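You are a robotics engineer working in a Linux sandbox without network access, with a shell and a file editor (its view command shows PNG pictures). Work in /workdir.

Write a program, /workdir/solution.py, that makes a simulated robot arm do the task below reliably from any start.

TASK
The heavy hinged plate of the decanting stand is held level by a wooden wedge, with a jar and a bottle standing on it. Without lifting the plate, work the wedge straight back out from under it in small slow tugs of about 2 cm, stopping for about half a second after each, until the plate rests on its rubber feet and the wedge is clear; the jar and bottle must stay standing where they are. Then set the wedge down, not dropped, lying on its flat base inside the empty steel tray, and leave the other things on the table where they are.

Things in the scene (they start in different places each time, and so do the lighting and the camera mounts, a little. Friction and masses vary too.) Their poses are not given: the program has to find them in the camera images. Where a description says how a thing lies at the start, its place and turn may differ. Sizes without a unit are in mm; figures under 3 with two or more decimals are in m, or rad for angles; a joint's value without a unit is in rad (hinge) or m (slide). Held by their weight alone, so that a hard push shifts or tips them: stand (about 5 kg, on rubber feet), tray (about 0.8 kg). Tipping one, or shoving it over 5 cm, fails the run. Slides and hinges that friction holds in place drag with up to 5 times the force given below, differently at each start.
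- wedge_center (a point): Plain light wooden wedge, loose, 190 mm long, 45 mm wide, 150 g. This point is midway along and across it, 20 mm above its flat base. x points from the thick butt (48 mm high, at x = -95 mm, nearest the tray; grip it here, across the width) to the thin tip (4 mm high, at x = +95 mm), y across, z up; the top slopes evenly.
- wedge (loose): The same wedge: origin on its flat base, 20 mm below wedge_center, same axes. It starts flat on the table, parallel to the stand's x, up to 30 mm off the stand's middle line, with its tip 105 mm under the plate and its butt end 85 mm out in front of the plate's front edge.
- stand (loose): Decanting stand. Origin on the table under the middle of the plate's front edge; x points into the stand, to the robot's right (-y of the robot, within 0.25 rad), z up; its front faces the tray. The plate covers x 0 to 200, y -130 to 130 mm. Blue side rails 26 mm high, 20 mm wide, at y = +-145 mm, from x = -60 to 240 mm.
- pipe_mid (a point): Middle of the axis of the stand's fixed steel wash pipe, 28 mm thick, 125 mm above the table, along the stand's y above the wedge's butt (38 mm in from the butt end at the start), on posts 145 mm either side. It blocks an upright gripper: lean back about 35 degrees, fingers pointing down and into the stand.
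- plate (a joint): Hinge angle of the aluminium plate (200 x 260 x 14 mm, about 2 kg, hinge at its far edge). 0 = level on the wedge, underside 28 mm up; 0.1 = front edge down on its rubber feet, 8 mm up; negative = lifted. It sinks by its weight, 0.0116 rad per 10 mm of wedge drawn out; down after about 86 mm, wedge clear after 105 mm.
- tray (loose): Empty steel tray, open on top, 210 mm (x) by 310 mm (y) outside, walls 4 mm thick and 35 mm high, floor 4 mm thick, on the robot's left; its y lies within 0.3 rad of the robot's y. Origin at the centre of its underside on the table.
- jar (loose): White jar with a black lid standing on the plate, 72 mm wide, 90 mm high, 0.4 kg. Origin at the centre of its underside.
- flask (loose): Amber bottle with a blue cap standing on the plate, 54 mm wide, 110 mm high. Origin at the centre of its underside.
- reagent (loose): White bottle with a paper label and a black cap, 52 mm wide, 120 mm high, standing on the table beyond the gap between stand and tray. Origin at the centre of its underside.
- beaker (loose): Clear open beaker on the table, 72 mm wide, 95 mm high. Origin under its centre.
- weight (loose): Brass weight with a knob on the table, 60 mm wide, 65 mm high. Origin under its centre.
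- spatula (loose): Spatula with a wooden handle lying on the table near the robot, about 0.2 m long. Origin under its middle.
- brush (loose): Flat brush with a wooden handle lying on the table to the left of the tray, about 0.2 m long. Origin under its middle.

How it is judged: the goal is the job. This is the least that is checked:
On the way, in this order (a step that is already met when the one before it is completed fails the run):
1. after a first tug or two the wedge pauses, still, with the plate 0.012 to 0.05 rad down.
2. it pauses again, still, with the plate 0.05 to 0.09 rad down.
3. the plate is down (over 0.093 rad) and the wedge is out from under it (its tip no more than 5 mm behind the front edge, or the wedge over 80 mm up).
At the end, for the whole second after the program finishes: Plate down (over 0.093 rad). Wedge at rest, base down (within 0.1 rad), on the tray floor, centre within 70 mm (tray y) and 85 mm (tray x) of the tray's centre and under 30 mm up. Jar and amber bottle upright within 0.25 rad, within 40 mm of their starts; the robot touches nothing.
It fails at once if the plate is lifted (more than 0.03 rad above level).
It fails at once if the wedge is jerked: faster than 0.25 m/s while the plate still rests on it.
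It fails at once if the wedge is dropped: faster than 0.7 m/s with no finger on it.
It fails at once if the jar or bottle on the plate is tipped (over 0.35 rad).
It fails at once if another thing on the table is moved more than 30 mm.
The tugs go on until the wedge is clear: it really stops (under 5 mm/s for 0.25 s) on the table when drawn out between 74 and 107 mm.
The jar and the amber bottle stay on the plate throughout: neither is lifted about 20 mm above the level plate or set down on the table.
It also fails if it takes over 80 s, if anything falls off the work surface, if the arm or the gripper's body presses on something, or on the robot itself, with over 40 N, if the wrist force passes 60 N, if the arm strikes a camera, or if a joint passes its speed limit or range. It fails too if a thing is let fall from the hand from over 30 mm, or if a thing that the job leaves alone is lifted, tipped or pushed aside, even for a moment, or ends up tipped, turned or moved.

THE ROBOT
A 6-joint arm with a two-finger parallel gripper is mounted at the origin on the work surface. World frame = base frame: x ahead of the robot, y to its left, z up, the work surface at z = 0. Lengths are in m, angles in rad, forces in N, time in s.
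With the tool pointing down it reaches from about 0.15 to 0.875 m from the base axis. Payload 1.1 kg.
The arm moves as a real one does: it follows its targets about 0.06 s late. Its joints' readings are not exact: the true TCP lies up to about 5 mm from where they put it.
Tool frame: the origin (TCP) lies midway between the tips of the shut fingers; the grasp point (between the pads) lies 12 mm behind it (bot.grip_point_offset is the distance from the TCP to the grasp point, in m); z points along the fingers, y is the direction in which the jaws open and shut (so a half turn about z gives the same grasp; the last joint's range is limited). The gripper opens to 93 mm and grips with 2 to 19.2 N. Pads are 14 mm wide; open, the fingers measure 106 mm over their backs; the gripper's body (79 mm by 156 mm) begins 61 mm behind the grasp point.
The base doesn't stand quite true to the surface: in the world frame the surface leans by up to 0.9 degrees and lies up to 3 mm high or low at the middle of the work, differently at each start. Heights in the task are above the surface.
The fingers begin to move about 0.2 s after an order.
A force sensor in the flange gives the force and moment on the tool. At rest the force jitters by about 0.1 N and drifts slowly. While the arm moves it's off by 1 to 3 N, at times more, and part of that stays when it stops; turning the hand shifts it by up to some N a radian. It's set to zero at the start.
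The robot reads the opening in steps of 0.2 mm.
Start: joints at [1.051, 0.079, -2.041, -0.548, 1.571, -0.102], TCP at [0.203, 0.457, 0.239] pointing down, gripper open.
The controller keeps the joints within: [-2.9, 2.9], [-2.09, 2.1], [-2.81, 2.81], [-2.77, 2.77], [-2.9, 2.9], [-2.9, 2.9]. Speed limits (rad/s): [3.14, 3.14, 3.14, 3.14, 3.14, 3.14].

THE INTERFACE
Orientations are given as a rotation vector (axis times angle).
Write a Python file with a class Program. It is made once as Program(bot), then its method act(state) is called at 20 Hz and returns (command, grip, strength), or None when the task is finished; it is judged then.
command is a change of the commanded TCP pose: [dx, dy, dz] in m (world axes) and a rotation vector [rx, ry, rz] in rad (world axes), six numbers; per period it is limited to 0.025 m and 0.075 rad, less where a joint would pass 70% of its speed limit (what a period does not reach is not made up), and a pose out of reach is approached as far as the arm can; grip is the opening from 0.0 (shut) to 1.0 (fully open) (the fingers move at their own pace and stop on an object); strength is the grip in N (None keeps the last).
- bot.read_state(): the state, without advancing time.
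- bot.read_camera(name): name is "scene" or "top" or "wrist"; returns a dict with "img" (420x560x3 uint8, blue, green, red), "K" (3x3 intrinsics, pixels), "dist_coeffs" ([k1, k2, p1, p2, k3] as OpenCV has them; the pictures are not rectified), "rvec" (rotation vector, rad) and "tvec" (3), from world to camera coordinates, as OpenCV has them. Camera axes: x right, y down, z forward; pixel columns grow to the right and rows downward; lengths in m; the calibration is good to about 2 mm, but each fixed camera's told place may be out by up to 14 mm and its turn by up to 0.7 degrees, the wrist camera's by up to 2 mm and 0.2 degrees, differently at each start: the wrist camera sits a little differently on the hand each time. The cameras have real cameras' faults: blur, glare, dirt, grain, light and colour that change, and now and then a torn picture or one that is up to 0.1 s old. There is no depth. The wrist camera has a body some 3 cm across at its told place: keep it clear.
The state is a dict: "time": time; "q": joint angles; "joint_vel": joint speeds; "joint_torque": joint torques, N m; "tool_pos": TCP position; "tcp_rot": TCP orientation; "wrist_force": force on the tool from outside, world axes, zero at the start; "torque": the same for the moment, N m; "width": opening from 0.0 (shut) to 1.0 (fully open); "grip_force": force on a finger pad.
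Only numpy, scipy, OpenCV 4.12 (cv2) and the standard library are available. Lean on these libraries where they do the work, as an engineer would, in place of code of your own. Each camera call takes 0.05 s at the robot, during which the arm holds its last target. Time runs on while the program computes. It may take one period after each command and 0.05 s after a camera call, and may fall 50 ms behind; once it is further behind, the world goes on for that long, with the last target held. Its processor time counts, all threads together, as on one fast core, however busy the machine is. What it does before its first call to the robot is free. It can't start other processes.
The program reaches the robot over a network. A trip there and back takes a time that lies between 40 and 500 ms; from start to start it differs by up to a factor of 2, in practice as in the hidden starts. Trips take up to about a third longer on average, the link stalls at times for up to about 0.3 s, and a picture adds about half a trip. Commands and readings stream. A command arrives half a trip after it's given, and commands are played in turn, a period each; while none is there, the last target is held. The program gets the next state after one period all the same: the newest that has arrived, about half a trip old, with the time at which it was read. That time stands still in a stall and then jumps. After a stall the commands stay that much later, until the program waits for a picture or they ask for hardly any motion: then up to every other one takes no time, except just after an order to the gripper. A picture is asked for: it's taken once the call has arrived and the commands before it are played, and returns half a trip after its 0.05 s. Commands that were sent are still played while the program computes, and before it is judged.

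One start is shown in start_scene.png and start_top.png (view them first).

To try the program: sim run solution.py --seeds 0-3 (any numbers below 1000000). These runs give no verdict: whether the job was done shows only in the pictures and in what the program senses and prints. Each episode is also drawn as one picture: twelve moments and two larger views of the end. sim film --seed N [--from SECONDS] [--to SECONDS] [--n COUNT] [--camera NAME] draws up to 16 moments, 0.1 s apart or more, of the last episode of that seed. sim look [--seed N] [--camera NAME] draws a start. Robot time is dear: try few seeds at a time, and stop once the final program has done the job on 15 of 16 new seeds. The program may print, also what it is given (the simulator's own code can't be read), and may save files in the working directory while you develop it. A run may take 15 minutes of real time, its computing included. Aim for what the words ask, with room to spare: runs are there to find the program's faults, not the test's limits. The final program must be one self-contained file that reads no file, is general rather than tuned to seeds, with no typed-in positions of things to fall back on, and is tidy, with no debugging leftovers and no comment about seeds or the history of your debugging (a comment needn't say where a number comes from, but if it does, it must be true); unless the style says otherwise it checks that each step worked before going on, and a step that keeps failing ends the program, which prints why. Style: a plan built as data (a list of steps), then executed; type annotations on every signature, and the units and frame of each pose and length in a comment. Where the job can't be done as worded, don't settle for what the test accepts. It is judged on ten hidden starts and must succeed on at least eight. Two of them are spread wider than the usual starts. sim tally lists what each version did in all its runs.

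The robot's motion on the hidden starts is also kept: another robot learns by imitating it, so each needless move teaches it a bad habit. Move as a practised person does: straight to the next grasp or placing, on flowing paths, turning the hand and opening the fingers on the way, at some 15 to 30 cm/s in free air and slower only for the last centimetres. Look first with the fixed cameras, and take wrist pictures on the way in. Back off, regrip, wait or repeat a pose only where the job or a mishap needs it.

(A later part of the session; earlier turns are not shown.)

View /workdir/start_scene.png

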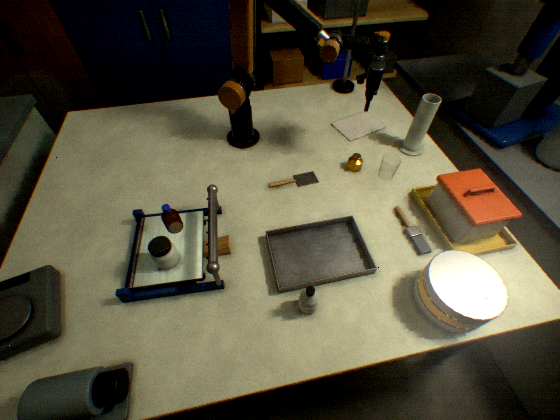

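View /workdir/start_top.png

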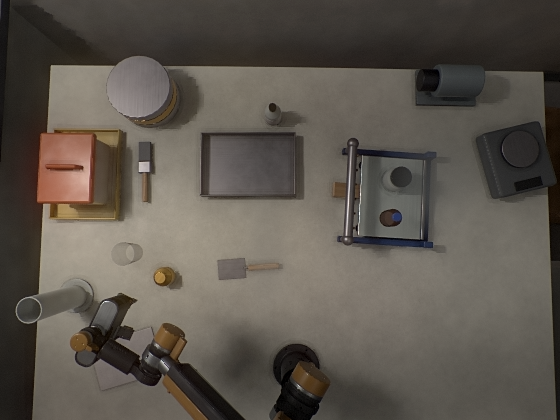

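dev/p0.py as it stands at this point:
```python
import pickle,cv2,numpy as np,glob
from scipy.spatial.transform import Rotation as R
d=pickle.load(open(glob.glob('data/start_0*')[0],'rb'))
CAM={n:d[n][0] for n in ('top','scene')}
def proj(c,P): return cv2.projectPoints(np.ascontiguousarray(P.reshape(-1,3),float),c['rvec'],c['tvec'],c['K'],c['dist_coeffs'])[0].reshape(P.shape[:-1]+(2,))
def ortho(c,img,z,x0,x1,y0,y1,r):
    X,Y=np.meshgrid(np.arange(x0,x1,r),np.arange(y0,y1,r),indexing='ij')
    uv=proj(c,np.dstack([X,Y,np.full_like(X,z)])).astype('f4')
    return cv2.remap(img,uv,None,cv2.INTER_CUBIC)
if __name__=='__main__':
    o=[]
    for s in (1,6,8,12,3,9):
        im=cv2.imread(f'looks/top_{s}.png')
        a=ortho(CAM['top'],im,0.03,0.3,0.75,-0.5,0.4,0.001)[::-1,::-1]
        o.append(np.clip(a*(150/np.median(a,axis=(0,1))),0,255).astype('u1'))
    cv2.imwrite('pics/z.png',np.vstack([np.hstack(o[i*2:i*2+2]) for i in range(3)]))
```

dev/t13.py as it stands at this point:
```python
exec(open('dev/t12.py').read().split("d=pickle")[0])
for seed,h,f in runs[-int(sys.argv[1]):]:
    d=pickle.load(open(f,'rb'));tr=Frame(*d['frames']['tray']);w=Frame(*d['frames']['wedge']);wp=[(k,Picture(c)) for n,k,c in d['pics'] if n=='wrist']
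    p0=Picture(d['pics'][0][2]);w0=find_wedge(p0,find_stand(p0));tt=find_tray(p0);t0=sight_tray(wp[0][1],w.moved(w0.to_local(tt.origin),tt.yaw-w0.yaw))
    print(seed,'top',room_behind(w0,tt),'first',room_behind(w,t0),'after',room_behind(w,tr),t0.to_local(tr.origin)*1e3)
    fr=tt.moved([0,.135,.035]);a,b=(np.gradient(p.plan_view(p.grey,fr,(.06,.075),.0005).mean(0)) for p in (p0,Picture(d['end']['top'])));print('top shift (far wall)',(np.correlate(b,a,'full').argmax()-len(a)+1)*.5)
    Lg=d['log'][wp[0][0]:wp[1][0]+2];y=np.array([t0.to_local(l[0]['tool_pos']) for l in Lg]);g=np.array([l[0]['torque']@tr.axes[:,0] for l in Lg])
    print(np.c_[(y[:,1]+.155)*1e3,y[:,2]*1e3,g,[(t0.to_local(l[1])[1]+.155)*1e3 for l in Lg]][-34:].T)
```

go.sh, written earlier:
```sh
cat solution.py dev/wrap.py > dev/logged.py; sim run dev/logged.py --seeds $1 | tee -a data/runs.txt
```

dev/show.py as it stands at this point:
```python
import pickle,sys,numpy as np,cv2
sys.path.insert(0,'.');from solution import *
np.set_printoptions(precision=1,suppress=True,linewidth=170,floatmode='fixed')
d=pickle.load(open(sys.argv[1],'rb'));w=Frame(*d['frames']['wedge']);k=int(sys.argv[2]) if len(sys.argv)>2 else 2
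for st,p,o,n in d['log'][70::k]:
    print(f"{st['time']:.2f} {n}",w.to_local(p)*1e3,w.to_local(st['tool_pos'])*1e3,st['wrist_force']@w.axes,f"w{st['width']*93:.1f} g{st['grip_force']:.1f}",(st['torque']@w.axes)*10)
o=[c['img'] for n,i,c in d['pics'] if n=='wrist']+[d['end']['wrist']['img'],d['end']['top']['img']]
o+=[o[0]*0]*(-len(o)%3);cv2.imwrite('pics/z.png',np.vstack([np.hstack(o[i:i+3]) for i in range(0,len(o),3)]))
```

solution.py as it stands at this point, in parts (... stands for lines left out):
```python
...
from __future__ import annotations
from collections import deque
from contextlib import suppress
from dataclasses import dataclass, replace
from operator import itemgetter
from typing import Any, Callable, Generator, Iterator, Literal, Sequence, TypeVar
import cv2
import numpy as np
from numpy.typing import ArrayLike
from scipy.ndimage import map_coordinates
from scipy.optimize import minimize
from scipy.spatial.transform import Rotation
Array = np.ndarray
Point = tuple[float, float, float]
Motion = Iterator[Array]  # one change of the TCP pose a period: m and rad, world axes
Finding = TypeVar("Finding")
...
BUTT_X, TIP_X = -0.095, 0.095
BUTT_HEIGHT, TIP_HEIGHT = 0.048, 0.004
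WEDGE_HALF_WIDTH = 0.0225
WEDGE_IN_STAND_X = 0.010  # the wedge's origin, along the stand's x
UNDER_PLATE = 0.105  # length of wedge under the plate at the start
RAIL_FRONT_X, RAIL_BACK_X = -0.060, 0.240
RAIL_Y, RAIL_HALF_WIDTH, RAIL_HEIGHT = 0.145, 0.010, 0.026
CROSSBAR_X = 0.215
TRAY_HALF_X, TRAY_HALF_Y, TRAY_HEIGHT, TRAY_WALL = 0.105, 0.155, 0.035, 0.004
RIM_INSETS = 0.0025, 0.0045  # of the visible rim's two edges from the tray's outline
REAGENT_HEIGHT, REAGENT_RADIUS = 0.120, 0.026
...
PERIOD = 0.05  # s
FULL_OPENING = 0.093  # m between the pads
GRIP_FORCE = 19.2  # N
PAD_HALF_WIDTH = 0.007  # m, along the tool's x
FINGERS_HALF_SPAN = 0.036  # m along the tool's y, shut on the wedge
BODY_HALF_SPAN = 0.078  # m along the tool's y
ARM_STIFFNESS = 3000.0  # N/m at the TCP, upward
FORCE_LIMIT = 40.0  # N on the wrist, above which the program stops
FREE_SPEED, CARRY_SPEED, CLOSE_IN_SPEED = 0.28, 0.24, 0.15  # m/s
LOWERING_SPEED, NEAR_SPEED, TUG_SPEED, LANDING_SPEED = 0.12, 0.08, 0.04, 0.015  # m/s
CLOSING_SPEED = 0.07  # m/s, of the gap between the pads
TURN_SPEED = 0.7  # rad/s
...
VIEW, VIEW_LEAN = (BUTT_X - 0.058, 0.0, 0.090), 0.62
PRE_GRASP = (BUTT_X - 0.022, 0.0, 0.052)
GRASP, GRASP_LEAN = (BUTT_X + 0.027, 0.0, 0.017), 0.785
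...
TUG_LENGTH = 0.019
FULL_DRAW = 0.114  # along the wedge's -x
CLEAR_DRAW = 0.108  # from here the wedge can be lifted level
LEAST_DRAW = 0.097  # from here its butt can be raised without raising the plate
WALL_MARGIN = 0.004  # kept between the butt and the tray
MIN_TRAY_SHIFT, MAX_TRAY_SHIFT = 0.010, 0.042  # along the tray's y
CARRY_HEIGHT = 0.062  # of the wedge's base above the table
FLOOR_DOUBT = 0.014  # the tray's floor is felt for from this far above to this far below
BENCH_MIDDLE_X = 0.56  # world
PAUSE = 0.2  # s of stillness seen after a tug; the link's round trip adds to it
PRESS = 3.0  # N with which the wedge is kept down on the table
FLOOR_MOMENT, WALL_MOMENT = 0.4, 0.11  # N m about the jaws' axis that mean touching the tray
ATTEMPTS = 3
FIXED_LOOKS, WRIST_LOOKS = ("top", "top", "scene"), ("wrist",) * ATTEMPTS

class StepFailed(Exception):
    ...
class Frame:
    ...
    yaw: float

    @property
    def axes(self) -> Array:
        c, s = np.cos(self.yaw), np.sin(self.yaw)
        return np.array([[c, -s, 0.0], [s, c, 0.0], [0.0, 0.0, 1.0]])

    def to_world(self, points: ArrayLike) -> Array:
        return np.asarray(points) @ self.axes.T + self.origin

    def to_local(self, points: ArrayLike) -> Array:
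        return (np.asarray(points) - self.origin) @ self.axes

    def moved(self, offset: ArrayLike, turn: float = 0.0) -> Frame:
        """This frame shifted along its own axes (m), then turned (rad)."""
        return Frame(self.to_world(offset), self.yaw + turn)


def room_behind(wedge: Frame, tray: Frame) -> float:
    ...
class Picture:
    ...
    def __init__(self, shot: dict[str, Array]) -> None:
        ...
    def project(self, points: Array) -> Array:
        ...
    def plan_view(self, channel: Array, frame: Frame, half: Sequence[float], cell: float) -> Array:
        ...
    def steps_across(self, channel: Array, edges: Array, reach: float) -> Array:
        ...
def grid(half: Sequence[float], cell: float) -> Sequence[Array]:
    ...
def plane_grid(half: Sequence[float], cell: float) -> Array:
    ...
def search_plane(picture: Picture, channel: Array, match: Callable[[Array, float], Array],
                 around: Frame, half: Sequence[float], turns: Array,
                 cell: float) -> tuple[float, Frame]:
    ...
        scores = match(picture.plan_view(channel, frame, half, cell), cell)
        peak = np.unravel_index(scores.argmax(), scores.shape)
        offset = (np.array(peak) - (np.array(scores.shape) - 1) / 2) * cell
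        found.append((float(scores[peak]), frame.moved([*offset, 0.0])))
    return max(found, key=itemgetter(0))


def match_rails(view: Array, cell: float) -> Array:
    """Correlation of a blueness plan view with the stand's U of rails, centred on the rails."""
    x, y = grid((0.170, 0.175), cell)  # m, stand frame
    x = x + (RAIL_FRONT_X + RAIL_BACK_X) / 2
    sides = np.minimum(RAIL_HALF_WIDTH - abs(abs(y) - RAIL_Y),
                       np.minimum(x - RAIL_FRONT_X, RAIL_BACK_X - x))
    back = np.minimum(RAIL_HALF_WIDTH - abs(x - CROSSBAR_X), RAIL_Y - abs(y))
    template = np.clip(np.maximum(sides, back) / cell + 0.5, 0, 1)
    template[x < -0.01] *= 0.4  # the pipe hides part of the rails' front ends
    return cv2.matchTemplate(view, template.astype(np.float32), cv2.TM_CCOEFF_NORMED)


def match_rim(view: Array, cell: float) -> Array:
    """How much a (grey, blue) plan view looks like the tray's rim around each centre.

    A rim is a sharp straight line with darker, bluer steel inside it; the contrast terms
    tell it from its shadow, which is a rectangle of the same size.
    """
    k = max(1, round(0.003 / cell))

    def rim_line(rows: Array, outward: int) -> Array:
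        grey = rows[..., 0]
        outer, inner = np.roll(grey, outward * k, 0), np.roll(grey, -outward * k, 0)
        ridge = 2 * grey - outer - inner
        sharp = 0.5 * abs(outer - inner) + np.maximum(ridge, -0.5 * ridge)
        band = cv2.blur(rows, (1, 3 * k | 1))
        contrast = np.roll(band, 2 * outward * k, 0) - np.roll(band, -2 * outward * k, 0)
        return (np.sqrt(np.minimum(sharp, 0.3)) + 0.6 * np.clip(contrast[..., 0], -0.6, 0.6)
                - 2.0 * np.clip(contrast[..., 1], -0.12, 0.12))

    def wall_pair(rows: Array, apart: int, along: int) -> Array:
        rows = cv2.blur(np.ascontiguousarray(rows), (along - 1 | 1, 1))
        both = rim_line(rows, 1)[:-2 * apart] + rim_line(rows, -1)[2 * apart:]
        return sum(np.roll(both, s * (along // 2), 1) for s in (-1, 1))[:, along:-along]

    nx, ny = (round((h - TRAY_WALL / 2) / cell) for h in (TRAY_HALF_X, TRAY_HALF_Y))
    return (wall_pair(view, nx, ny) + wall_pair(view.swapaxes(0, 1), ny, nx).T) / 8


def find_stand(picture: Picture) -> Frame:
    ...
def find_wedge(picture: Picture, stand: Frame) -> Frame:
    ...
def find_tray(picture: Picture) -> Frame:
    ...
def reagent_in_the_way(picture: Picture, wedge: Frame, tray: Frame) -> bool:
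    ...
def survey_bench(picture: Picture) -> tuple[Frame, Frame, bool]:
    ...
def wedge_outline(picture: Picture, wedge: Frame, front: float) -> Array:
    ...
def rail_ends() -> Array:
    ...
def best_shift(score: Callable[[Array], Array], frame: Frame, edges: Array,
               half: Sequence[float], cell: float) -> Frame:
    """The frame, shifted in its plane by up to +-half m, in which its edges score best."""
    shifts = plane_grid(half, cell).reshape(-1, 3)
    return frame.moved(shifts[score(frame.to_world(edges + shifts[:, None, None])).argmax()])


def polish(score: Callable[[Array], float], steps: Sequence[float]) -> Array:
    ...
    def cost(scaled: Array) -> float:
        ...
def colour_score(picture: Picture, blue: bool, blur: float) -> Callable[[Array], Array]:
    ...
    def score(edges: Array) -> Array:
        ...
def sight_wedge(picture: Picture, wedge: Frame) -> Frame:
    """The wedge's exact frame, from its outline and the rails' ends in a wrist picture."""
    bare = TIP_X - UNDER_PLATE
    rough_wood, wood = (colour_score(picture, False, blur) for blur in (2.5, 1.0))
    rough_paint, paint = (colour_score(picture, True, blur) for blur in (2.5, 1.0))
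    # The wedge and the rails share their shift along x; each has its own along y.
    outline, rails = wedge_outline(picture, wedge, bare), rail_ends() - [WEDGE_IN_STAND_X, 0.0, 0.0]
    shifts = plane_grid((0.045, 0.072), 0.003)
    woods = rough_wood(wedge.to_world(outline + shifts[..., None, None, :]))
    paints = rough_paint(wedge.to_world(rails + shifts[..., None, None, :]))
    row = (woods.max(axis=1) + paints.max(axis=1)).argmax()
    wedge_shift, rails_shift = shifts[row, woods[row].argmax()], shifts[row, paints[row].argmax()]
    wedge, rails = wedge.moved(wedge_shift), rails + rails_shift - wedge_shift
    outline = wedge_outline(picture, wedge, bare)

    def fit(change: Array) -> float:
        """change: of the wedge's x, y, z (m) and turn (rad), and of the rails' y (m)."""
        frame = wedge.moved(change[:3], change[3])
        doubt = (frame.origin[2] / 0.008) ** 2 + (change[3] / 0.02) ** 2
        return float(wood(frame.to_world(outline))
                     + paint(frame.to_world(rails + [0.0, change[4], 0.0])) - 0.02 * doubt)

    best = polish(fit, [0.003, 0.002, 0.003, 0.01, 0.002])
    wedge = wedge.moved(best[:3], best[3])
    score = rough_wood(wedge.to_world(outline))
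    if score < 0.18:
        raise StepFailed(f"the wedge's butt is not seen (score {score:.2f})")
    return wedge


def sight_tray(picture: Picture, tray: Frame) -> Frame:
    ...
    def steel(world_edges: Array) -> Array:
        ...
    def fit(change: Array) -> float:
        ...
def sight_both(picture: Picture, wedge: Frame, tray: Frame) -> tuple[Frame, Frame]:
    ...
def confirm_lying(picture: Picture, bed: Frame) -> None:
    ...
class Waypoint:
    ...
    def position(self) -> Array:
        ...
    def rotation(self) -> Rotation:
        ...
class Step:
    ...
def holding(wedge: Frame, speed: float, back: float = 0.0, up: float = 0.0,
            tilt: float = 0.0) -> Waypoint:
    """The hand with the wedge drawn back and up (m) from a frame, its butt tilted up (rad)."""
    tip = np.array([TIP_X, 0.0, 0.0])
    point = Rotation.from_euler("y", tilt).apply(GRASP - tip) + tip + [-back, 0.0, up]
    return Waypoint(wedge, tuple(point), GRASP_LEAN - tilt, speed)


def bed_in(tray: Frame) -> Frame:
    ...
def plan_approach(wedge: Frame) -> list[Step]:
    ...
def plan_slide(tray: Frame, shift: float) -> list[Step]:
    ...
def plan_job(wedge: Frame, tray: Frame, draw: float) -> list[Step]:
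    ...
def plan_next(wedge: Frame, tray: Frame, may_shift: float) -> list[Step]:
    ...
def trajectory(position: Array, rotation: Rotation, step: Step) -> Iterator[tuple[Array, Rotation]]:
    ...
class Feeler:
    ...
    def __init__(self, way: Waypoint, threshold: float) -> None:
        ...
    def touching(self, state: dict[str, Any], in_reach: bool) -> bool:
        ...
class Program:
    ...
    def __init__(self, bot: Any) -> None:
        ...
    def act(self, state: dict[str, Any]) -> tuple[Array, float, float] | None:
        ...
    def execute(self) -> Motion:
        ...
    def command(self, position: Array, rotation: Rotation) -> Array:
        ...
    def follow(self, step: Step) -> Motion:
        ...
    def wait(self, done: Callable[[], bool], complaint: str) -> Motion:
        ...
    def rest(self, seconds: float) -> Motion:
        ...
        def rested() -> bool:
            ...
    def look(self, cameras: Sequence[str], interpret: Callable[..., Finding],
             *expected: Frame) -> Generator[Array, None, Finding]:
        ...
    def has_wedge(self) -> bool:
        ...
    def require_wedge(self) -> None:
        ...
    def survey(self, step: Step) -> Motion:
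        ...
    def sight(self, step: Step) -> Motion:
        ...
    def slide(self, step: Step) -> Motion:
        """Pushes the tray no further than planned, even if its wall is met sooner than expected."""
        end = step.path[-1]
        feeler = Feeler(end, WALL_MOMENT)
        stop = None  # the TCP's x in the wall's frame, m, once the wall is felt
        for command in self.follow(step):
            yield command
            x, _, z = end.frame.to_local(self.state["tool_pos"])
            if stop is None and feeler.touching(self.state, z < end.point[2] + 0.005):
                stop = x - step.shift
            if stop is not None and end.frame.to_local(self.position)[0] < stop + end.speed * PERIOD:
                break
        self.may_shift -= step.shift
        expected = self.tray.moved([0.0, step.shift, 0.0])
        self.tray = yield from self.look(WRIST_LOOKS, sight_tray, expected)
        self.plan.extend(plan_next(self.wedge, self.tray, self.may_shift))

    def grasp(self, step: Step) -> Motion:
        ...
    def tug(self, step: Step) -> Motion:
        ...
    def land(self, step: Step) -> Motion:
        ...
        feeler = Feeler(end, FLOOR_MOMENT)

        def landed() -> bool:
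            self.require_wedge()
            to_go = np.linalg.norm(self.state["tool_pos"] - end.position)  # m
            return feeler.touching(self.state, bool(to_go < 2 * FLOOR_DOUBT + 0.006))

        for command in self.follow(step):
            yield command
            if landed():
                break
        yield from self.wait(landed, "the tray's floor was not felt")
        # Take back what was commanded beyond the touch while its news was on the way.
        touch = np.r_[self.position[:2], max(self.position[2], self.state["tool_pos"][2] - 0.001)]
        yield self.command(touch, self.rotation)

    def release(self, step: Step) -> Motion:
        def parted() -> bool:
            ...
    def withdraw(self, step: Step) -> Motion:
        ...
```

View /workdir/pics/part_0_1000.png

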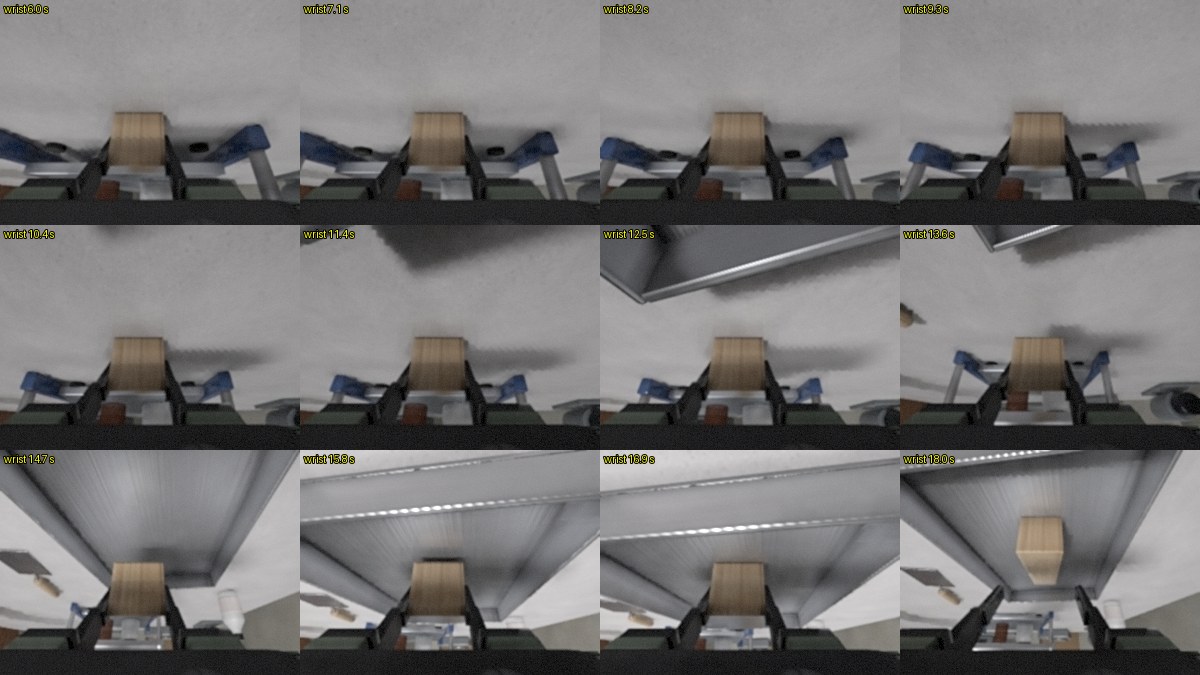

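```bash
cd /workdir; python3 - <<'E'
s=open('solution.py').read()
def rep(a,b):
    global s
    assert s.count(a)==1,a
    s=s.replace(a,b)
rep('''        for command in self.follow(step):
            yield command
            if landed():
                break
        yield from self.wait(landed''','''        def may_descend() -> bool:
            """A slow link must not let the commands run far into the floor."""
            highest_floor = end.position[2] + 2 * FLOOR_DOUBT  # the TCP's z there: world, m
            lead = min(self.state["tool_pos"][2], highest_floor) - self.position[2]  # m
            return bool(lead < MAX_LEAD) or landed()

        for command in self.follow(step):
            yield command
            yield from self.wait(may_descend, "the hand was held up above the tray")
            if landed():
                break
        yield from self.wait(landed''')
rep('''        def may_descend() -> bool:
''','''        def may_descend() -> bool:
''')
rep("BENCH_MIDDLE_X = 0.56","MAX_LEAD = 0.0055  # of the commanded TCP below the read one, while feeling for the floor\nBENCH_MIDDLE_X = 0.56")
rep('''            highest_floor = end.position[2] + 2 * FLOOR_DOUBT  # the TCP's z there: world, m
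            lead = min(self.state["tool_pos"][2], highest_floor) - self.position[2]  # m
            return bool(lead < MAX_LEAD) or landed()
''','''            highest_touch = end.position[2] + 2 * FLOOR_DOUBT  # the TCP's z: world, m
            lead = min(self.state["tool_pos"][2], highest_touch) - self.position[2]  # m
            over_bed = np.linalg.norm(self.position[:2] - end.position[:2]) < FLOOR_DOUBT
            return bool(lead < MAX_LEAD or not over_bed) or landed()
''')
rep('''    def to_world(self, points: ArrayLike) -> Array:
''','''    def to_world(self, points: ArrayLike) -> Array:
        """Points (..., 3) in m, from this frame to the world."""
''')
rep('''    def to_local(self, points: ArrayLike) -> Array:
''','''    def to_local(self, points: ArrayLike) -> Array:
        """Points (..., 3) in m, from the world to this frame."""
''')
rep('''def match_rails(view: Array, cell: float) -> Array:
    """Correlation of a blueness plan view with the stand's U of rails, centred on the rails."""''','''def match_rails(view: Array, cell: float) -> Array:
    """Correlation of a blueness plan view (cell m a pixel) with the stand's U of rails."""''')
rep('''How much a (grey, blue) plan view looks like the tray's rim around each centre.''','''How much a (grey, blue) plan view, cell m a pixel, looks like the tray's rim round each centre.''')
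rep("    k = max(1, round(0.003 / cell))\n","    k = max(1, round(0.003 / cell))  # cells to either side of the rim\n")
rep('''    """The hand with the wedge drawn back and up (m) from a frame, its butt tilted up (rad)."""''','''    """The hand holding the wedge: back (-x) and up (m) in a wedge frame, its butt tilted up (rad)."""''')
rep('''    bare = TIP_X - UNDER_PLATE
''','''    bare = TIP_X - UNDER_PLATE  # where the plate begins: wedge x, m
''')
rep('''    """The frame, shifted in its plane by up to +-half m, in which its edges score best."""''','''    """The frame, shifted on a grid (+-half, cell: m), in which its own edges (m) score best."""''')
open('solution.py','w').write(s)
E
sed -n 296,470p solution.py; sim run solution.py --seeds 2000-2003
```

```text
    return np.stack([hull, np.roll(hull, -1, axis=0)], axis=1)


def rail_ends() -> Array:
    """Edges (n, 2, 3) round the rails' front ends, clockwise from the front; stand frame, m."""
    inner, outer = RAIL_Y - RAIL_HALF_WIDTH, RAIL_Y + RAIL_HALF_WIDTH
    line = np.array([(RAIL_FRONT_X + 0.035, inner, 0), (RAIL_FRONT_X, inner, 0),
                     (RAIL_FRONT_X, outer, 0), (RAIL_FRONT_X, outer, RAIL_HEIGHT)])
    lines = line, line[::-1] * [1, -1, 1]
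    return np.concatenate([np.stack([ends[:-1], ends[1:]], axis=1) for ends in lines])


def best_shift(score: Callable[[Array], Array], frame: Frame, edges: Array,
               half: Sequence[float], cell: float) -> Frame:
    """The frame, shifted on a grid (+-half, cell: m), in which its own edges (m) score best."""
    shifts = plane_grid(half, cell).reshape(-1, 3)
    return frame.moved(shifts[score(frame.to_world(edges + shifts[:, None, None])).argmax()])


def polish(score: Callable[[Array], float], steps: Sequence[float]) -> Array:
    """The nearest maximum of a score around zero, given a first step for each parameter."""
    def cost(scaled: Array) -> float:
        return -score(scaled * steps)

    simplex = np.vstack([np.zeros(len(steps)), np.eye(len(steps))])
    options = {"initial_simplex": simplex, "xatol": 0.05, "fatol": 1e-3, "maxfev": 300}
    return minimize(cost, simplex[0], method="Nelder-Mead", options=options).x * steps


def colour_score(picture: Picture, blue: bool, blur: float) -> Callable[[Array], Array]:
    """Scores (-1 to 1) world edges as the clockwise outline of a blue or yellow thing; blur in px."""
    channel = cv2.GaussianBlur(picture.blue if blue else -picture.blue, (0, 0), blur)

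    def score(edges: Array) -> Array:
        return np.tanh(picture.steps_across(channel, edges, blur + 0.5) / 0.3).mean(axis=-1)

    return score


def sight_wedge(picture: Picture, wedge: Frame) -> Frame:
    """The wedge's exact frame, from its outline and the rails' ends in a wrist picture."""
    bare = TIP_X - UNDER_PLATE  # where the plate begins: wedge x, m
    rough_wood, wood = (colour_score(picture, False, blur) for blur in (2.5, 1.0))
    rough_paint, paint = (colour_score(picture, True, blur) for blur in (2.5, 1.0))
    # The wedge and the rails share their shift along x; each has its own along y.
    outline, rails = wedge_outline(picture, wedge, bare), rail_ends() - [WEDGE_IN_STAND_X, 0.0, 0.0]
    shifts = plane_grid((0.045, 0.072), 0.003)
    woods = rough_wood(wedge.to_world(outline + shifts[..., None, None, :]))
    paints = rough_paint(wedge.to_world(rails + shifts[..., None, None, :]))
    row = (woods.max(axis=1) + paints.max(axis=1)).argmax()
    wedge_shift, rails_shift = shifts[row, woods[row].argmax()], shifts[row, paints[row].argmax()]
    wedge, rails = wedge.moved(wedge_shift), rails + rails_shift - wedge_shift
    outline = wedge_outline(picture, wedge, bare)

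    def fit(change: Array) -> float:
        """change: of the wedge's x, y, z (m) and turn (rad), and of the rails' y (m)."""
        frame = wedge.moved(change[:3], change[3])
        doubt = (frame.origin[2] / 0.008) ** 2 + (change[3] / 0.02) ** 2
        return float(wood(frame.to_world(outline))
                     + paint(frame.to_world(rails + [0.0, change[4], 0.0])) - 0.02 * doubt)

    best = polish(fit, [0.003, 0.002, 0.003, 0.01, 0.002])
    wedge = wedge.moved(best[:3], best[3])
    score = rough_wood(wedge.to_world(outline))
    if score < 0.18:
        raise StepFailed(f"the wedge's butt is not seen (score {score:.2f})")
    return wedge


def sight_tray(picture: Picture, tray: Frame) -> Frame:
    """The tray's exact frame, from its end nearest the stand in a wrist picture."""
    lines = []  # m from the end wall's middle: the rim's outer and inner edges, the walls' foot
    for inset, z in zip((*RIM_INSETS, TRAY_WALL), (TRAY_HEIGHT, TRAY_HEIGHT, TRAY_WALL)):
        x = TRAY_HALF_X - inset
        ends = np.array([(-x, 0.06, z), (-x, inset, z), (0, inset, z), (x, inset, z), (x, 0.06, z)])
        lines.append(np.stack([ends[:-1], ends[1:]], axis=1))
    edges, weights = np.concatenate(lines), np.repeat([1.0, 0.4, 0.6], 4) / 8
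    grey, blue = (cv2.GaussianBlur(c, (0, 0), 1.0) for c in (picture.grey, picture.blue))

    def steel(world_edges: Array) -> Array:
        step = (abs(picture.steps_across(grey, world_edges, 1.5))
                + 2 * abs(picture.steps_across(blue, world_edges, 1.5)))
        return np.sqrt(np.minimum(step, 0.4)) @ weights

    wall = best_shift(steel, tray.moved([0.0, -TRAY_HALF_Y, 0.0]), edges, (0.018, 0.018), 0.001)

    def fit(change: Array) -> float:
        """change: of the wall's x, y (m) and turn (rad)."""
        return float(steel(wall.moved([*change[:2], 0.0], change[2]).to_world(edges)))

    best = polish(fit, [0.001, 0.001, 0.01])
    if fit(best) < 0.12:
        raise StepFailed(f"the tray's end wall is not seen (score {fit(best):.2f})")
    return wall.moved([*best[:2], 0.0], best[2]).moved([0.0, TRAY_HALF_Y, 0.0])


def sight_both(picture: Picture, wedge: Frame, tray: Frame) -> tuple[Frame, Frame]:
    """The surveyed wedge and tray, corrected by a wrist picture."""
    exact = sight_wedge(picture, wedge)
    # The fixed camera's error is much the same at the tray as at the wedge.
    tray = exact.moved(wedge.to_local(tray.origin), tray.yaw - wedge.yaw)
    room = room_behind(exact, tray)
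    if room < FULL_DRAW + 0.01:
        try:
            tray = sight_tray(picture, tray)
        except StepFailed:
            if room < CLEAR_DRAW:  # a wall further back may be out of the picture
                raise
    return exact, tray


def confirm_lying(picture: Picture, bed: Frame) -> None:
    """Fails unless a wrist picture shows the whole wedge lying on its base at the given frame."""
    wood, outline = colour_score(picture, False, 2.5), wedge_outline(picture, bed, TIP_X)
    score = wood(best_shift(wood, bed, outline, (0.012, 0.009), 0.003).to_world(outline))
    if score < 0.2:
        raise StepFailed(f"the wedge is not seen lying in the tray (score {score:.2f})")


# -------------------------------------------------------------------------- planning

@dataclass(frozen=True)
class Waypoint:
    """The TCP at a point (m) of a frame, the fingers leaning (rad) down and along its x."""

    frame: Frame
    point: Point
    lean: float
    speed: float  # m/s on the way to it

    @property
    def position(self) -> Array:
        """World, m."""
        return self.frame.to_world(self.point)

    @property
    def rotation(self) -> Rotation:
        """Tool to world."""
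        return Rotation.from_euler("ZY", [self.frame.yaw, np.pi - self.lean])


@dataclass(frozen=True)
class Step:
    """One entry of the plan; the Program method named by action carries it out and checks it."""

    name: str
    action: Literal["survey", "sight", "slide", "grasp", "tug", "land", "release", "withdraw"]
    path: tuple[Waypoint, ...] = ()
    opening: float | None = None  # m between the pads, taken up on the way
    ramp: float = 0.45  # s over which the path's start, corners and stop are rounded
    shift: float = 0.0  # m by which the step moves the tray along its y


def holding(wedge: Frame, speed: float, back: float = 0.0, up: float = 0.0,
            tilt: float = 0.0) -> Waypoint:
    """The hand holding the wedge: back (-x) and up (m) in a wedge frame, its butt tilted up (rad)."""
    tip = np.array([TIP_X, 0.0, 0.0])
    point = Rotation.from_euler("y", tilt).apply(GRASP - tip) + tip + [-back, 0.0, up]
    return Waypoint(wedge, tuple(point), GRASP_LEAN - tilt, speed)


def bed_in(tray: Frame) -> Frame:
    """The wedge's frame as it is to lie on the tray's floor.

    The leaning hand overhangs the tray's far end, so the wedge goes towards the near end,
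    turned to keep the hand off the bench's crowded front and back.
    """
    turn = np.clip((tray.origin[0] - BENCH_MIDDLE_X) / 0.45 - tray.yaw, -0.3, 0.3)
    return tray.moved([0.0, -0.028, TRAY_WALL], turn - np.pi / 2)


def plan_approach(wedge: Frame) -> list[Step]:
    """Come in over the tray to where the wrist camera sees the wedge."""
    view = Waypoint(wedge, VIEW, VIEW_LEAN, FREE_SPEED)
    return [Step("look at the wedge", "sight", (view,), FULL_OPENING)]
seed 2000: ran (19.77 s, 0.23 s of it while the program computed)
  peaks (forces smoothed over 0.04 s; joint_speed as a share of its limit): {'wrist_N': 10.72, 'joint_speed': 0.24}
  printed:
    The wedge is out and lies in the tray.
seed 2001: ran (20.18 s, 0.26 s of it while the program computed)
  peaks (forces smoothed over 0.04 s; joint_speed as a share of its limit): {'wrist_N': 11.15, 'joint_speed': 0.33}
  printed:
    The wedge is out and lies in the tray.
seed 2002: ran (19.53 s, 0.27 s of it while the program computed)
  peaks (forces smoothed over 0.04 s; joint_speed as a share of its limit): {'wrist_N': 13.8, 'joint_speed': 0.2}
  printed:
    The wedge is out and lies in the tray.
seed 2003: ran (20.82 s, 0.26 s of it while the program computed)
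  peaks (forces smoothed over 0.04 s; joint_speed as a share of its limit): {'wrist_N': 13.59, 'joint_speed': 0.41}
  printed:
    The wedge is out and lies in the tray.
seed 2000 drawn, picture: /workdir/pics/film_19_2000.png
seed 2001 drawn, picture: /workdir/pics/film_19_2001.png
seed 2002 drawn, picture: /workdir/pics/film_19_2002.png
seed 2003 drawn, picture: /workdir/pics/film_19_2003.png
4 run
```

```bash
cd /workdir; sim run solution.py --seeds 2004-2009 | grep -v drawn; sim run solution.py --seeds 2010-2015 | grep -v drawn; sim tally | tail -2
python3 - <<'E'
import cv2,glob,numpy as np
o=[]
for s in range(2000,2016):
    im=cv2.imread(sorted(glob.glob(f'pics/film_*_{s}.png'))[-1]);a=np.hstack([cv2.resize(im[675:,:600],(333,250))[::-1,::-1],im[675+80:675+330,600+60:600+530]]).copy();cv2.putText(a,str(s),(2,20),0,.7,(0,255,255),2);o.append(a)
cv2.imwrite('pics/z.png',np.vstack([np.hstack(o[i:i+2]) for i in range(0,16,2)]))
E
```

View /workdir/pics/z.png

```text
seed 2004: ran (22.22 s, 0.36 s of it while the program computed)
  peaks (forces smoothed over 0.04 s; joint_speed as a share of its limit): {'wrist_N': 17.18, 'joint_speed': 0.34}
  printed:
    The wedge is out and lies in the tray.
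seed 2005: ran (21.9 s, 0.35 s of it while the program computed)
  peaks (forces smoothed over 0.04 s; joint_speed as a share of its limit): {'wrist_N': 13.62, 'joint_speed': 0.38}
  printed:
    The wedge is out and lies in the tray.
seed 2006: ran (20.01 s, 0.31 s of it while the program computed)
  peaks (forces smoothed over 0.04 s; joint_speed as a share of its limit): {'wrist_N': 15.78, 'joint_speed': 0.21}
  printed:
    The wedge is out and lies in the tray.
seed 2007: ran (20.51 s, 0.24 s of it while the program computed)
  peaks (forces smoothed over 0.04 s; joint_speed as a share of its limit): {'wrist_N': 15.06, 'joint_speed': 0.36}
  printed:
    The wedge is out and lies in the tray.
seed 2008: ran (19.62 s, 0.23 s of it while the program computed)
  peaks (forces smoothed over 0.04 s; joint_speed as a share of its limit): {'wrist_N': 16.88, 'joint_speed': 0.19}
  printed:
    The wedge is out and lies in the tray.
seed 2009: ran (19.56 s, 0.24 s of it while the program computed)
  peaks (forces smoothed over 0.04 s; joint_speed as a share of its limit): {'wrist_N': 14.05, 'joint_speed': 0.23}
  printed:
    The wedge is out and lies in the tray.
6 run
seed 2010: ran (18.52 s, 0.26 s of it while the program computed)
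  peaks (forces smoothed over 0.04 s; joint_speed as a share of its limit): {'wrist_N': 11.6, 'joint_speed': 0.23}
  printed:
    The wedge is out and lies in the tray.
seed 2011: ran (20.22 s, 0.25 s of it while the program computed)
  peaks (forces smoothed over 0.04 s; joint_speed as a share of its limit): {'wrist_N': 15.37, 'joint_speed': 0.22}
  printed:
    The wedge is out and lies in the tray.
seed 2012: ran (20.2 s, 0.32 s of it while the program computed)
  peaks (forces smoothed over 0.04 s; joint_speed as a share of its limit): {'wrist_N': 12.72, 'joint_speed': 0.2}
  printed:
    The wedge is out and lies in the tray.
seed 2013: ran (21.02 s, 0.26 s of it while the program computed)
  peaks (forces smoothed over 0.04 s; joint_speed as a share of its limit): {'wrist_N': 9.7, 'joint_speed': 0.32}
  printed:
    The wedge is out and lies in the tray.
seed 2014: ran (18.2 s, 0.35 s of it while the program computed)
  peaks (forces smoothed over 0.04 s; joint_speed as a share of its limit): {'wrist_N': 8.77, 'joint_speed': 0.22}
  printed:
    The wedge is out and lies in the tray.
seed 2015: ran (20.6 s, 0.28 s of it while the program computed)
  peaks (forces smoothed over 0.04 s; joint_speed as a share of its limit): {'wrist_N': 16.6, 'joint_speed': 0.41}
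  printed:
    The wedge is out and lies in the tray.
6 run
version 9, dev/miss.py: 1 runs, on seeds 3; peak wrist force 12 N, highest fall 0 mm, largest shift of a thing to be left alone 14 mm
version 10, solution.py as it stands: 16 runs, on seeds 2000-2015; peak wrist force 17 N, highest fall 0 mm, largest shift of a thing to be left alone 17 mm
```

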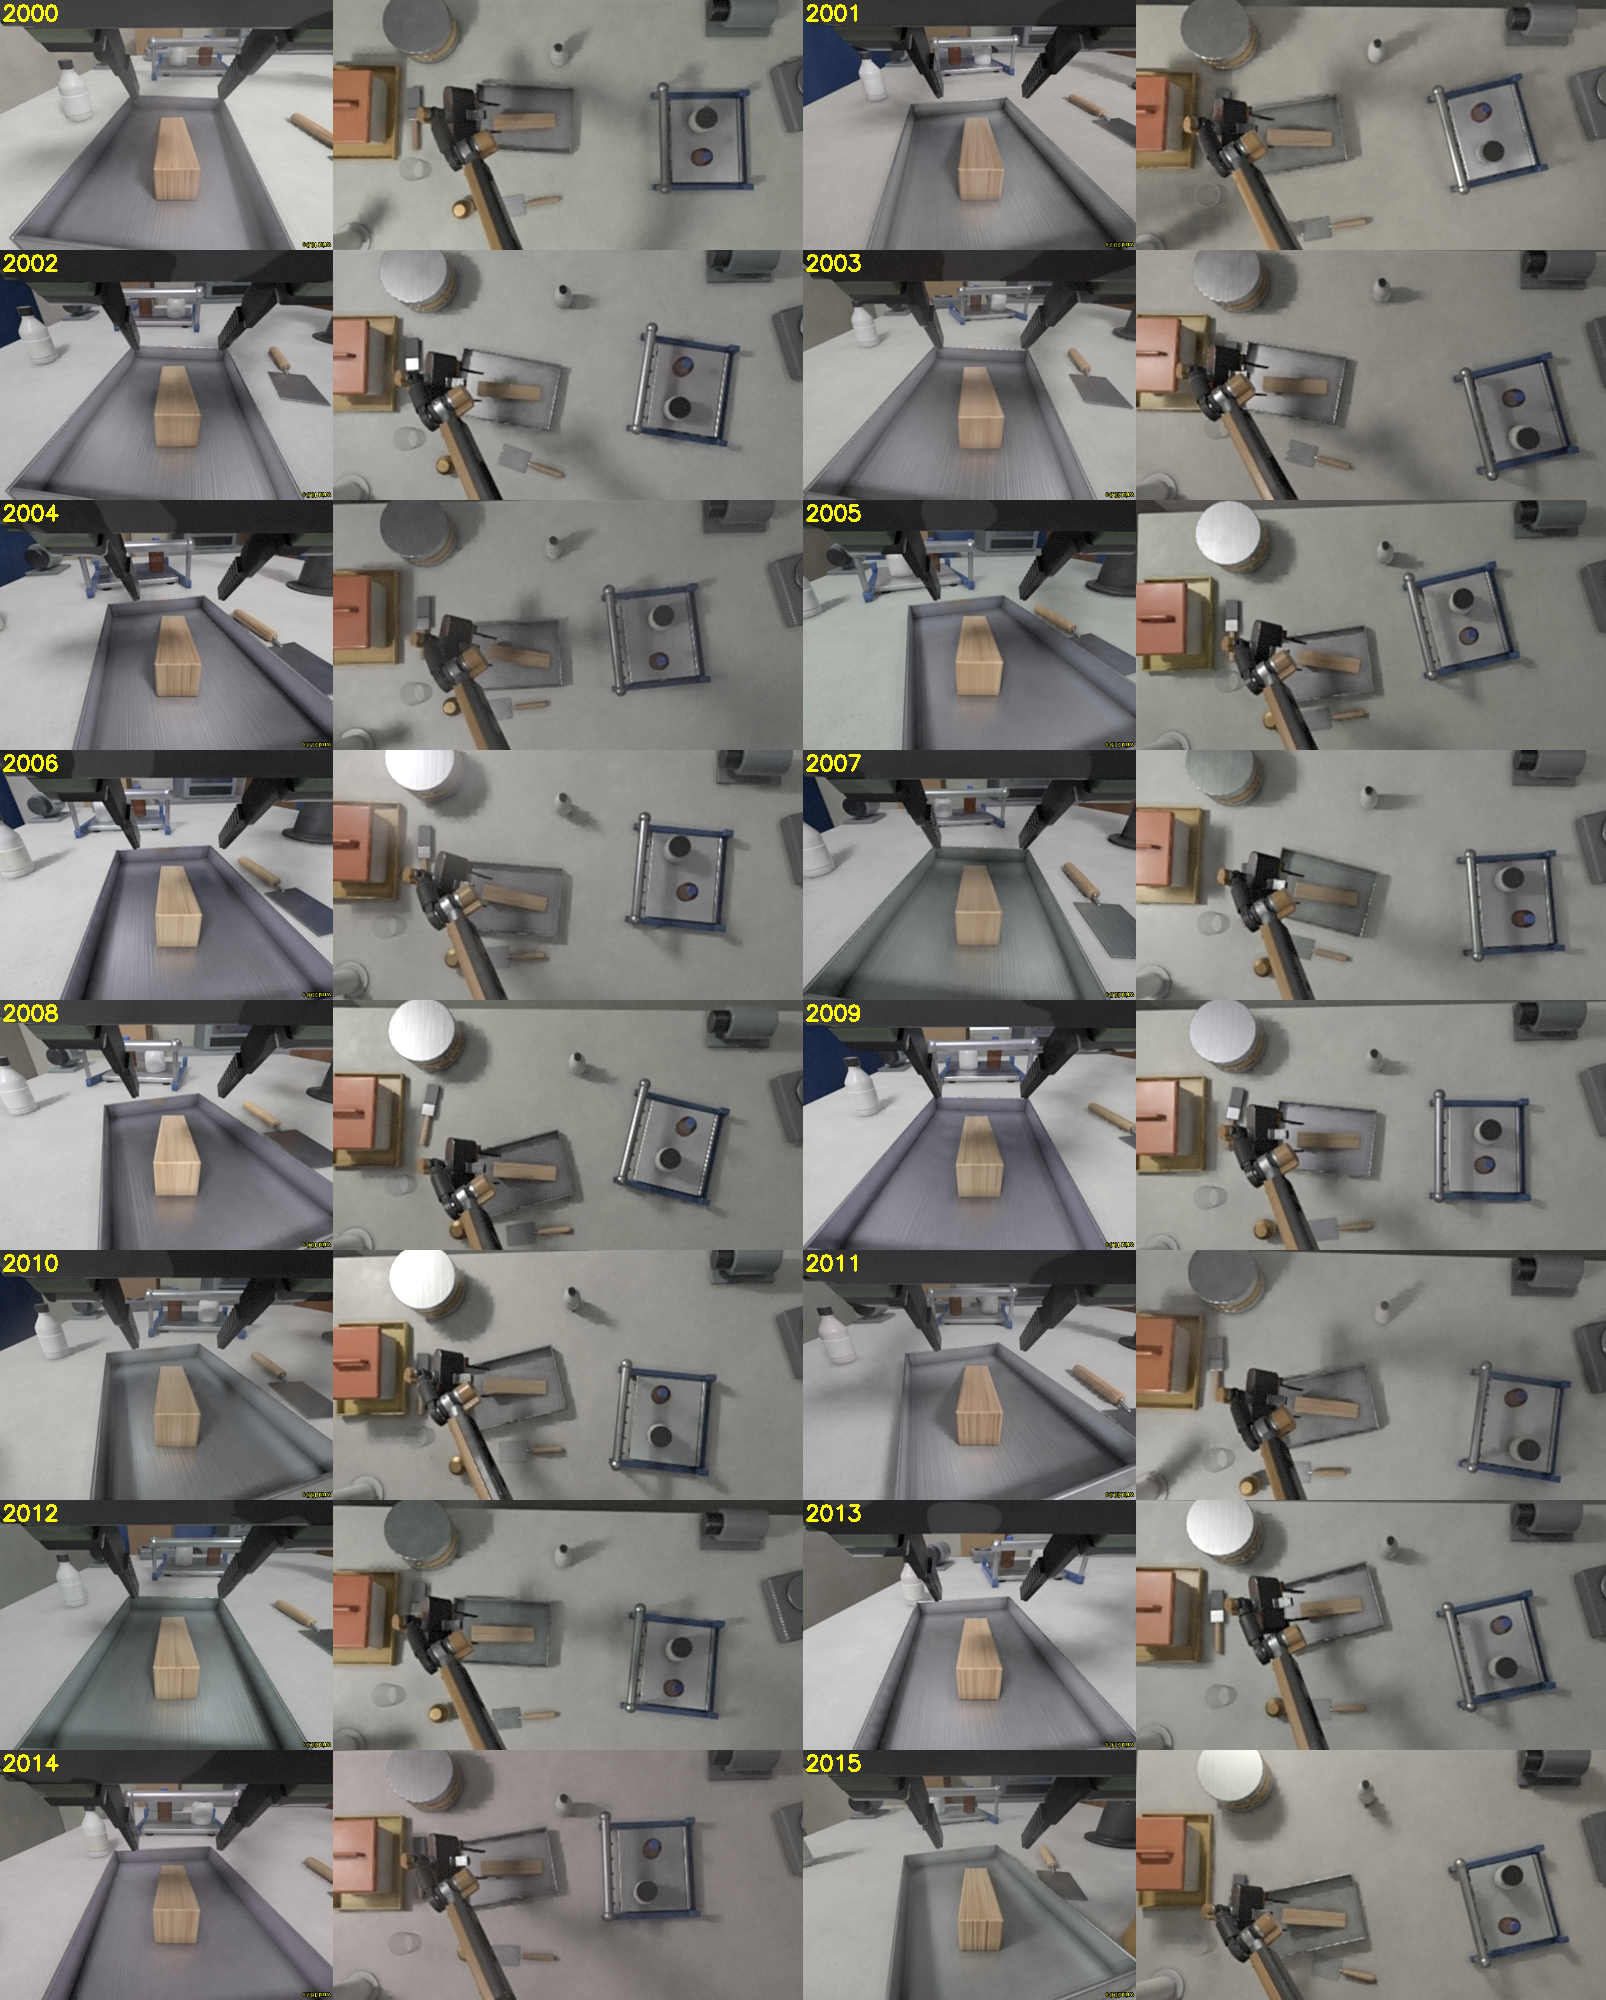

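```bash
cd /workdir; for s in 2004 2005 2013 2014; do f=$(sim look --seed $s --camera top | awk '{print $2}'); mv $f looks/top_$s.png; done; python3 - <<'E'
import sys;sys.path.insert(0,'dev');sys.path.insert(0,'.')
from solution import *;from p0 import CAM
for s in (2004,2005,2013,2014):
    w,t,b=survey_bench(Picture({**CAM['top'],'img':cv2.imread(f'looks/top_{s}.png')}));print(s,room_behind(w,t))
E
sim film --seed 2004 --from 3 --to 9 --n 12 --camera wrist
```

```text
2004 0.09941286134847954
2005 0.07297205836759477
2013 inf
2014 0.11509061792192568
picture: /workdir/pics/part_1_2004.png
```

View /workdir/pics/part_1_2004.png

```bash
cd /workdir; python3 - <<'E'
import ast,cv2,glob,numpy as np,sys
src=open('solution.py').read();t=ast.parse(src)
print([f.name for f in ast.walk(t) if isinstance(f,ast.FunctionDef) and (f.returns is None or any(a.annotation is None and a.arg!='self' for a in f.args.args))], len(src.splitlines()), 'seed' in src, 'open(' in src)
sys.path.insert(0,'dev');sys.path.insert(0,'.')
from solution import *;from p0 import CAM
for s in (2004,2005):
    a=cv2.imread(f'looks/top_{s}.png');b=cv2.resize(cv2.imread(sorted(glob.glob(f'pics/film_*_{s}.png'))[-1])[675:,600:],(560,420))
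    P=[Picture({**CAM['top'],'img':i}) for i in (a,b)];tt=find_tray(P[0]);fr=tt.moved([0,-.135,.035])
    u,v=(np.gradient(p.plan_view(p.grey,fr,(.06,.06),.0005).mean(0)) for p in P);print(s,'tray shift mm',(np.correlate(v,u,'full').argmax()-len(u)+1)*.5)
E
sim tally | tail -1
```

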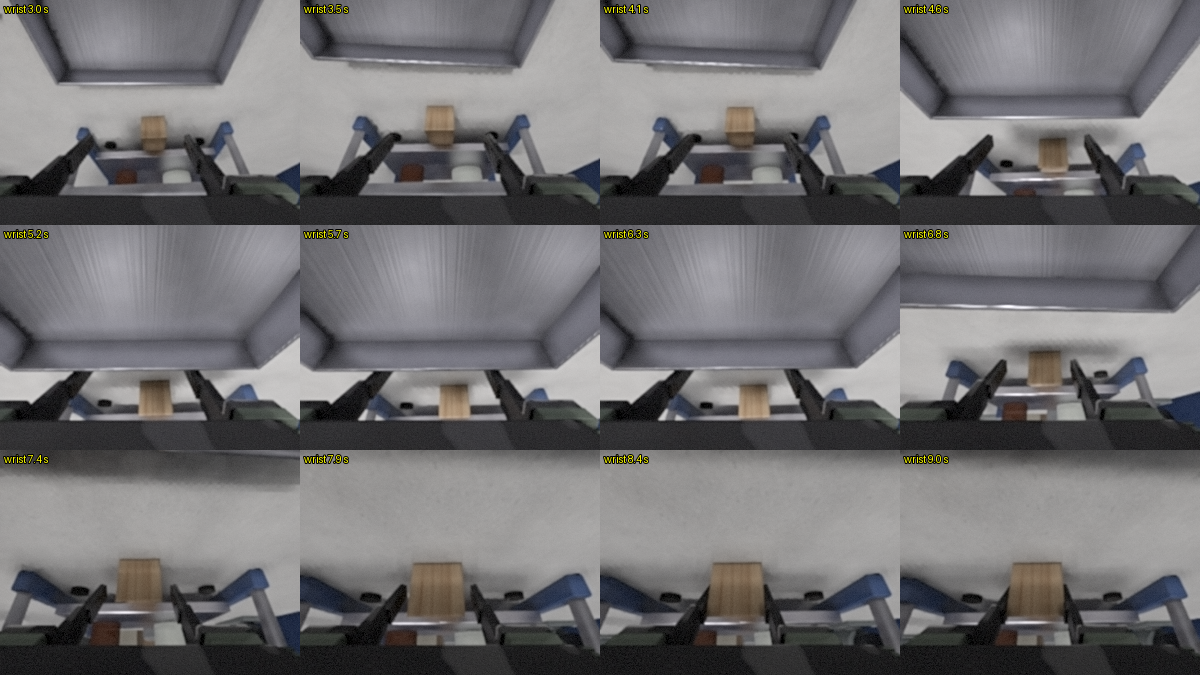

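```text
[] 742 False False
2004 tray shift mm 32.5
2005 tray shift mm 52.0
version 10, solution.py as it stands: 16 runs, on seeds 2000-2015; peak wrist force 17 N, highest fall 0 mm, largest shift of a thing to be left alone 17 mm
```

```bash
cd /workdir; for s in 2005 2004; do sim film --seed $s --from 0 --to 10.5 --n 2 --camera top; done; python3 -c "
import cv2,glob
for f in sorted(glob.glob('pics/part_*')): print(f,cv2.imread(f).shape)"; sh dev/go.sh 2005; python3 dev/summ.py 1; python3 dev/t13.py 1
```

```text
picture: /workdir/pics/part_2_2005.png
picture: /workdir/pics/part_3_2004.png
pics/part_0_1000.png (675, 1200, 3)
pics/part_1_2004.png (675, 1200, 3)
pics/part_2_2005.png (450, 1200, 3)
pics/part_3_2004.png (450, 1200, 3)
seed 2005: ran (22.35 s, 0.35 s of it while the program computed)
  peaks (forces smoothed over 0.04 s; joint_speed as a share of its limit): {'wrist_N': 13.62, 'joint_speed': 0.38}
  printed:
    The wedge is out and lies in the tray.
    /workdir/data/run_22651305.pkl
seed 2005 drawn, picture: /workdir/pics/film_32_2005.png
1 run
2005 T20.1 pics 4 toperr [ 0.28 -5.09 -4.66] -0.004 score 0.49 final 0.63 off [-4.  2.] land 3.6 Ftug [4.21 2.1  5.69]
     [(0, 0.4), (20, 0.5), (38, 0.5), (57, 0.45), (77, 0.45), (96, 0.5), (115, 0.5)] room 76->115 shift [ 3.09 39.38  0.  ] -0.012 topshift 41.0
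2005 top 0.08430839808657167 first 0.07640815923545483 after 0.11508411328807502 [ 3.09 39.38  0.  ]
top shift (far wall) 54.0
[[-20.37 -21.89 -24.35 -25.23 -27.32 -28.38 -28.36 -27.87 -26.02 -23.89 -22.02 -19.78 -17.55 -15.78 -13.34 -10.87  -9.82  -6.7   -4.99  -2.94  -0.91   0.43   2.11
    5.13   7.13   9.14  11.14  13.14  15.47  16.79  18.98  20.73  21.4   22.  ]
 [ 39.03  35.74  30.52  28.66  24.01  20.25  18.76  18.13  18.05  17.78  17.85  18.1   18.45  18.57  18.71  18.8   18.83  18.89  18.91  18.93  18.94  18.95  18.96
   18.98  18.99  19.    19.01  19.02  19.03  19.03  19.05  19.06  19.07  19.06]
 [  0.29   0.28   0.28   0.26   0.26   0.28   0.26   0.28   0.27   0.29   0.27   0.28   0.16   0.12   0.14   0.14   0.13   0.13   0.14   0.14   0.13   0.14   0.12
    0.12   0.11   0.11   0.12   0.11   0.09   0.09   0.11   0.1    0.12   0.09]
 [-28.89 -28.56 -27.29 -25.46 -23.46 -21.46 -19.46 -17.46 -15.46 -13.46 -11.46  -9.46  -7.46  -5.46  -3.46  -1.46   0.54   2.54   4.54   6.54   8.54  10.54  12.54
   14.54  16.53  18.37  19.84  20.76  21.17  21.26  21.26  21.26  21.15  20.61]]
```

```bash
cd /workdir; python3 - <<'E'
import cv2,sys,numpy as np
sys.path.insert(0,'dev');sys.path.insert(0,'.')
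from solution import *;from p0 import CAM
o=[]
for f in ('pics/part_2_2005.png','pics/part_3_2004.png'):
    im=cv2.imread(f);P=[Picture({**CAM['top'],'img':cv2.resize(i,(560,420),interpolation=cv2.INTER_AREA)}) for i in (im[:,:600],im[:,600:])];tt=find_tray(P[0])
    fr=tt.moved([0,.15,.035]);u,v=(np.gradient(p.plan_view(p.grey,fr,(.06,.07),.0005).mean(0)) for p in P);print(f,'far wall shift',(np.correlate(v,u,'full').argmax()-len(u)+1)*.5)
    o.append(np.hstack([p.plan_view(p.shot['img'],tt.moved([0,0,.035]),(.15,.28),.001)[::-1,::-1] for p in P]).copy())
    for x in (125,435,561+125,561+435): cv2.line(o[-1],(x,0),(x,300),(0,0,255))
cv2.imwrite('pics/z.png',np.vstack(o))
E
```

View /workdir/pics/z.png

```text
pics/part_2_2005.png far wall shift 39.0
pics/part_3_2004.png far wall shift 20.5
```

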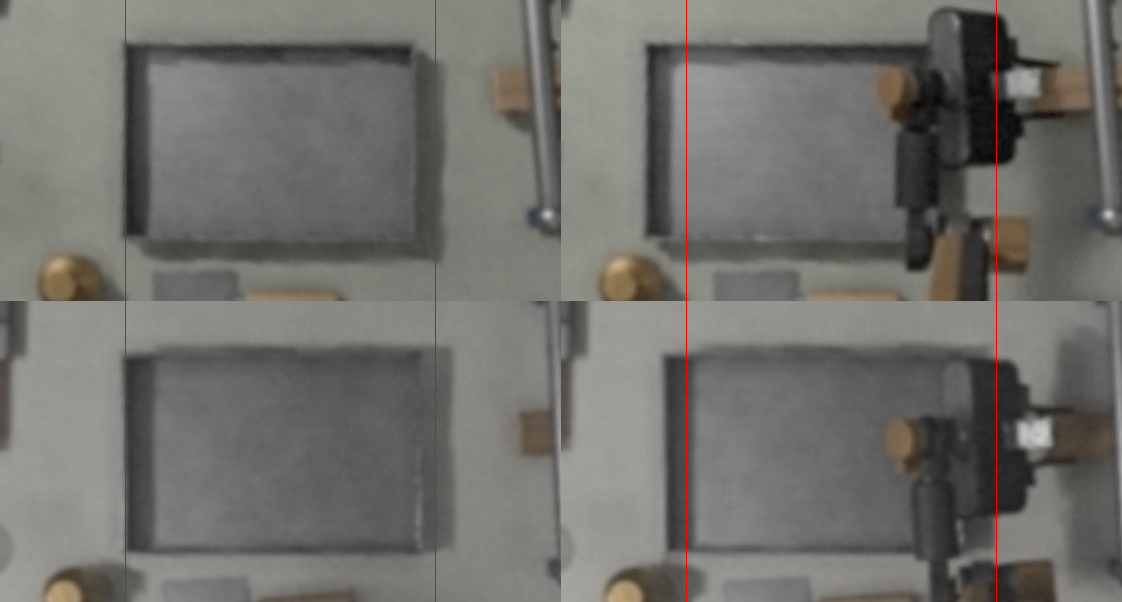

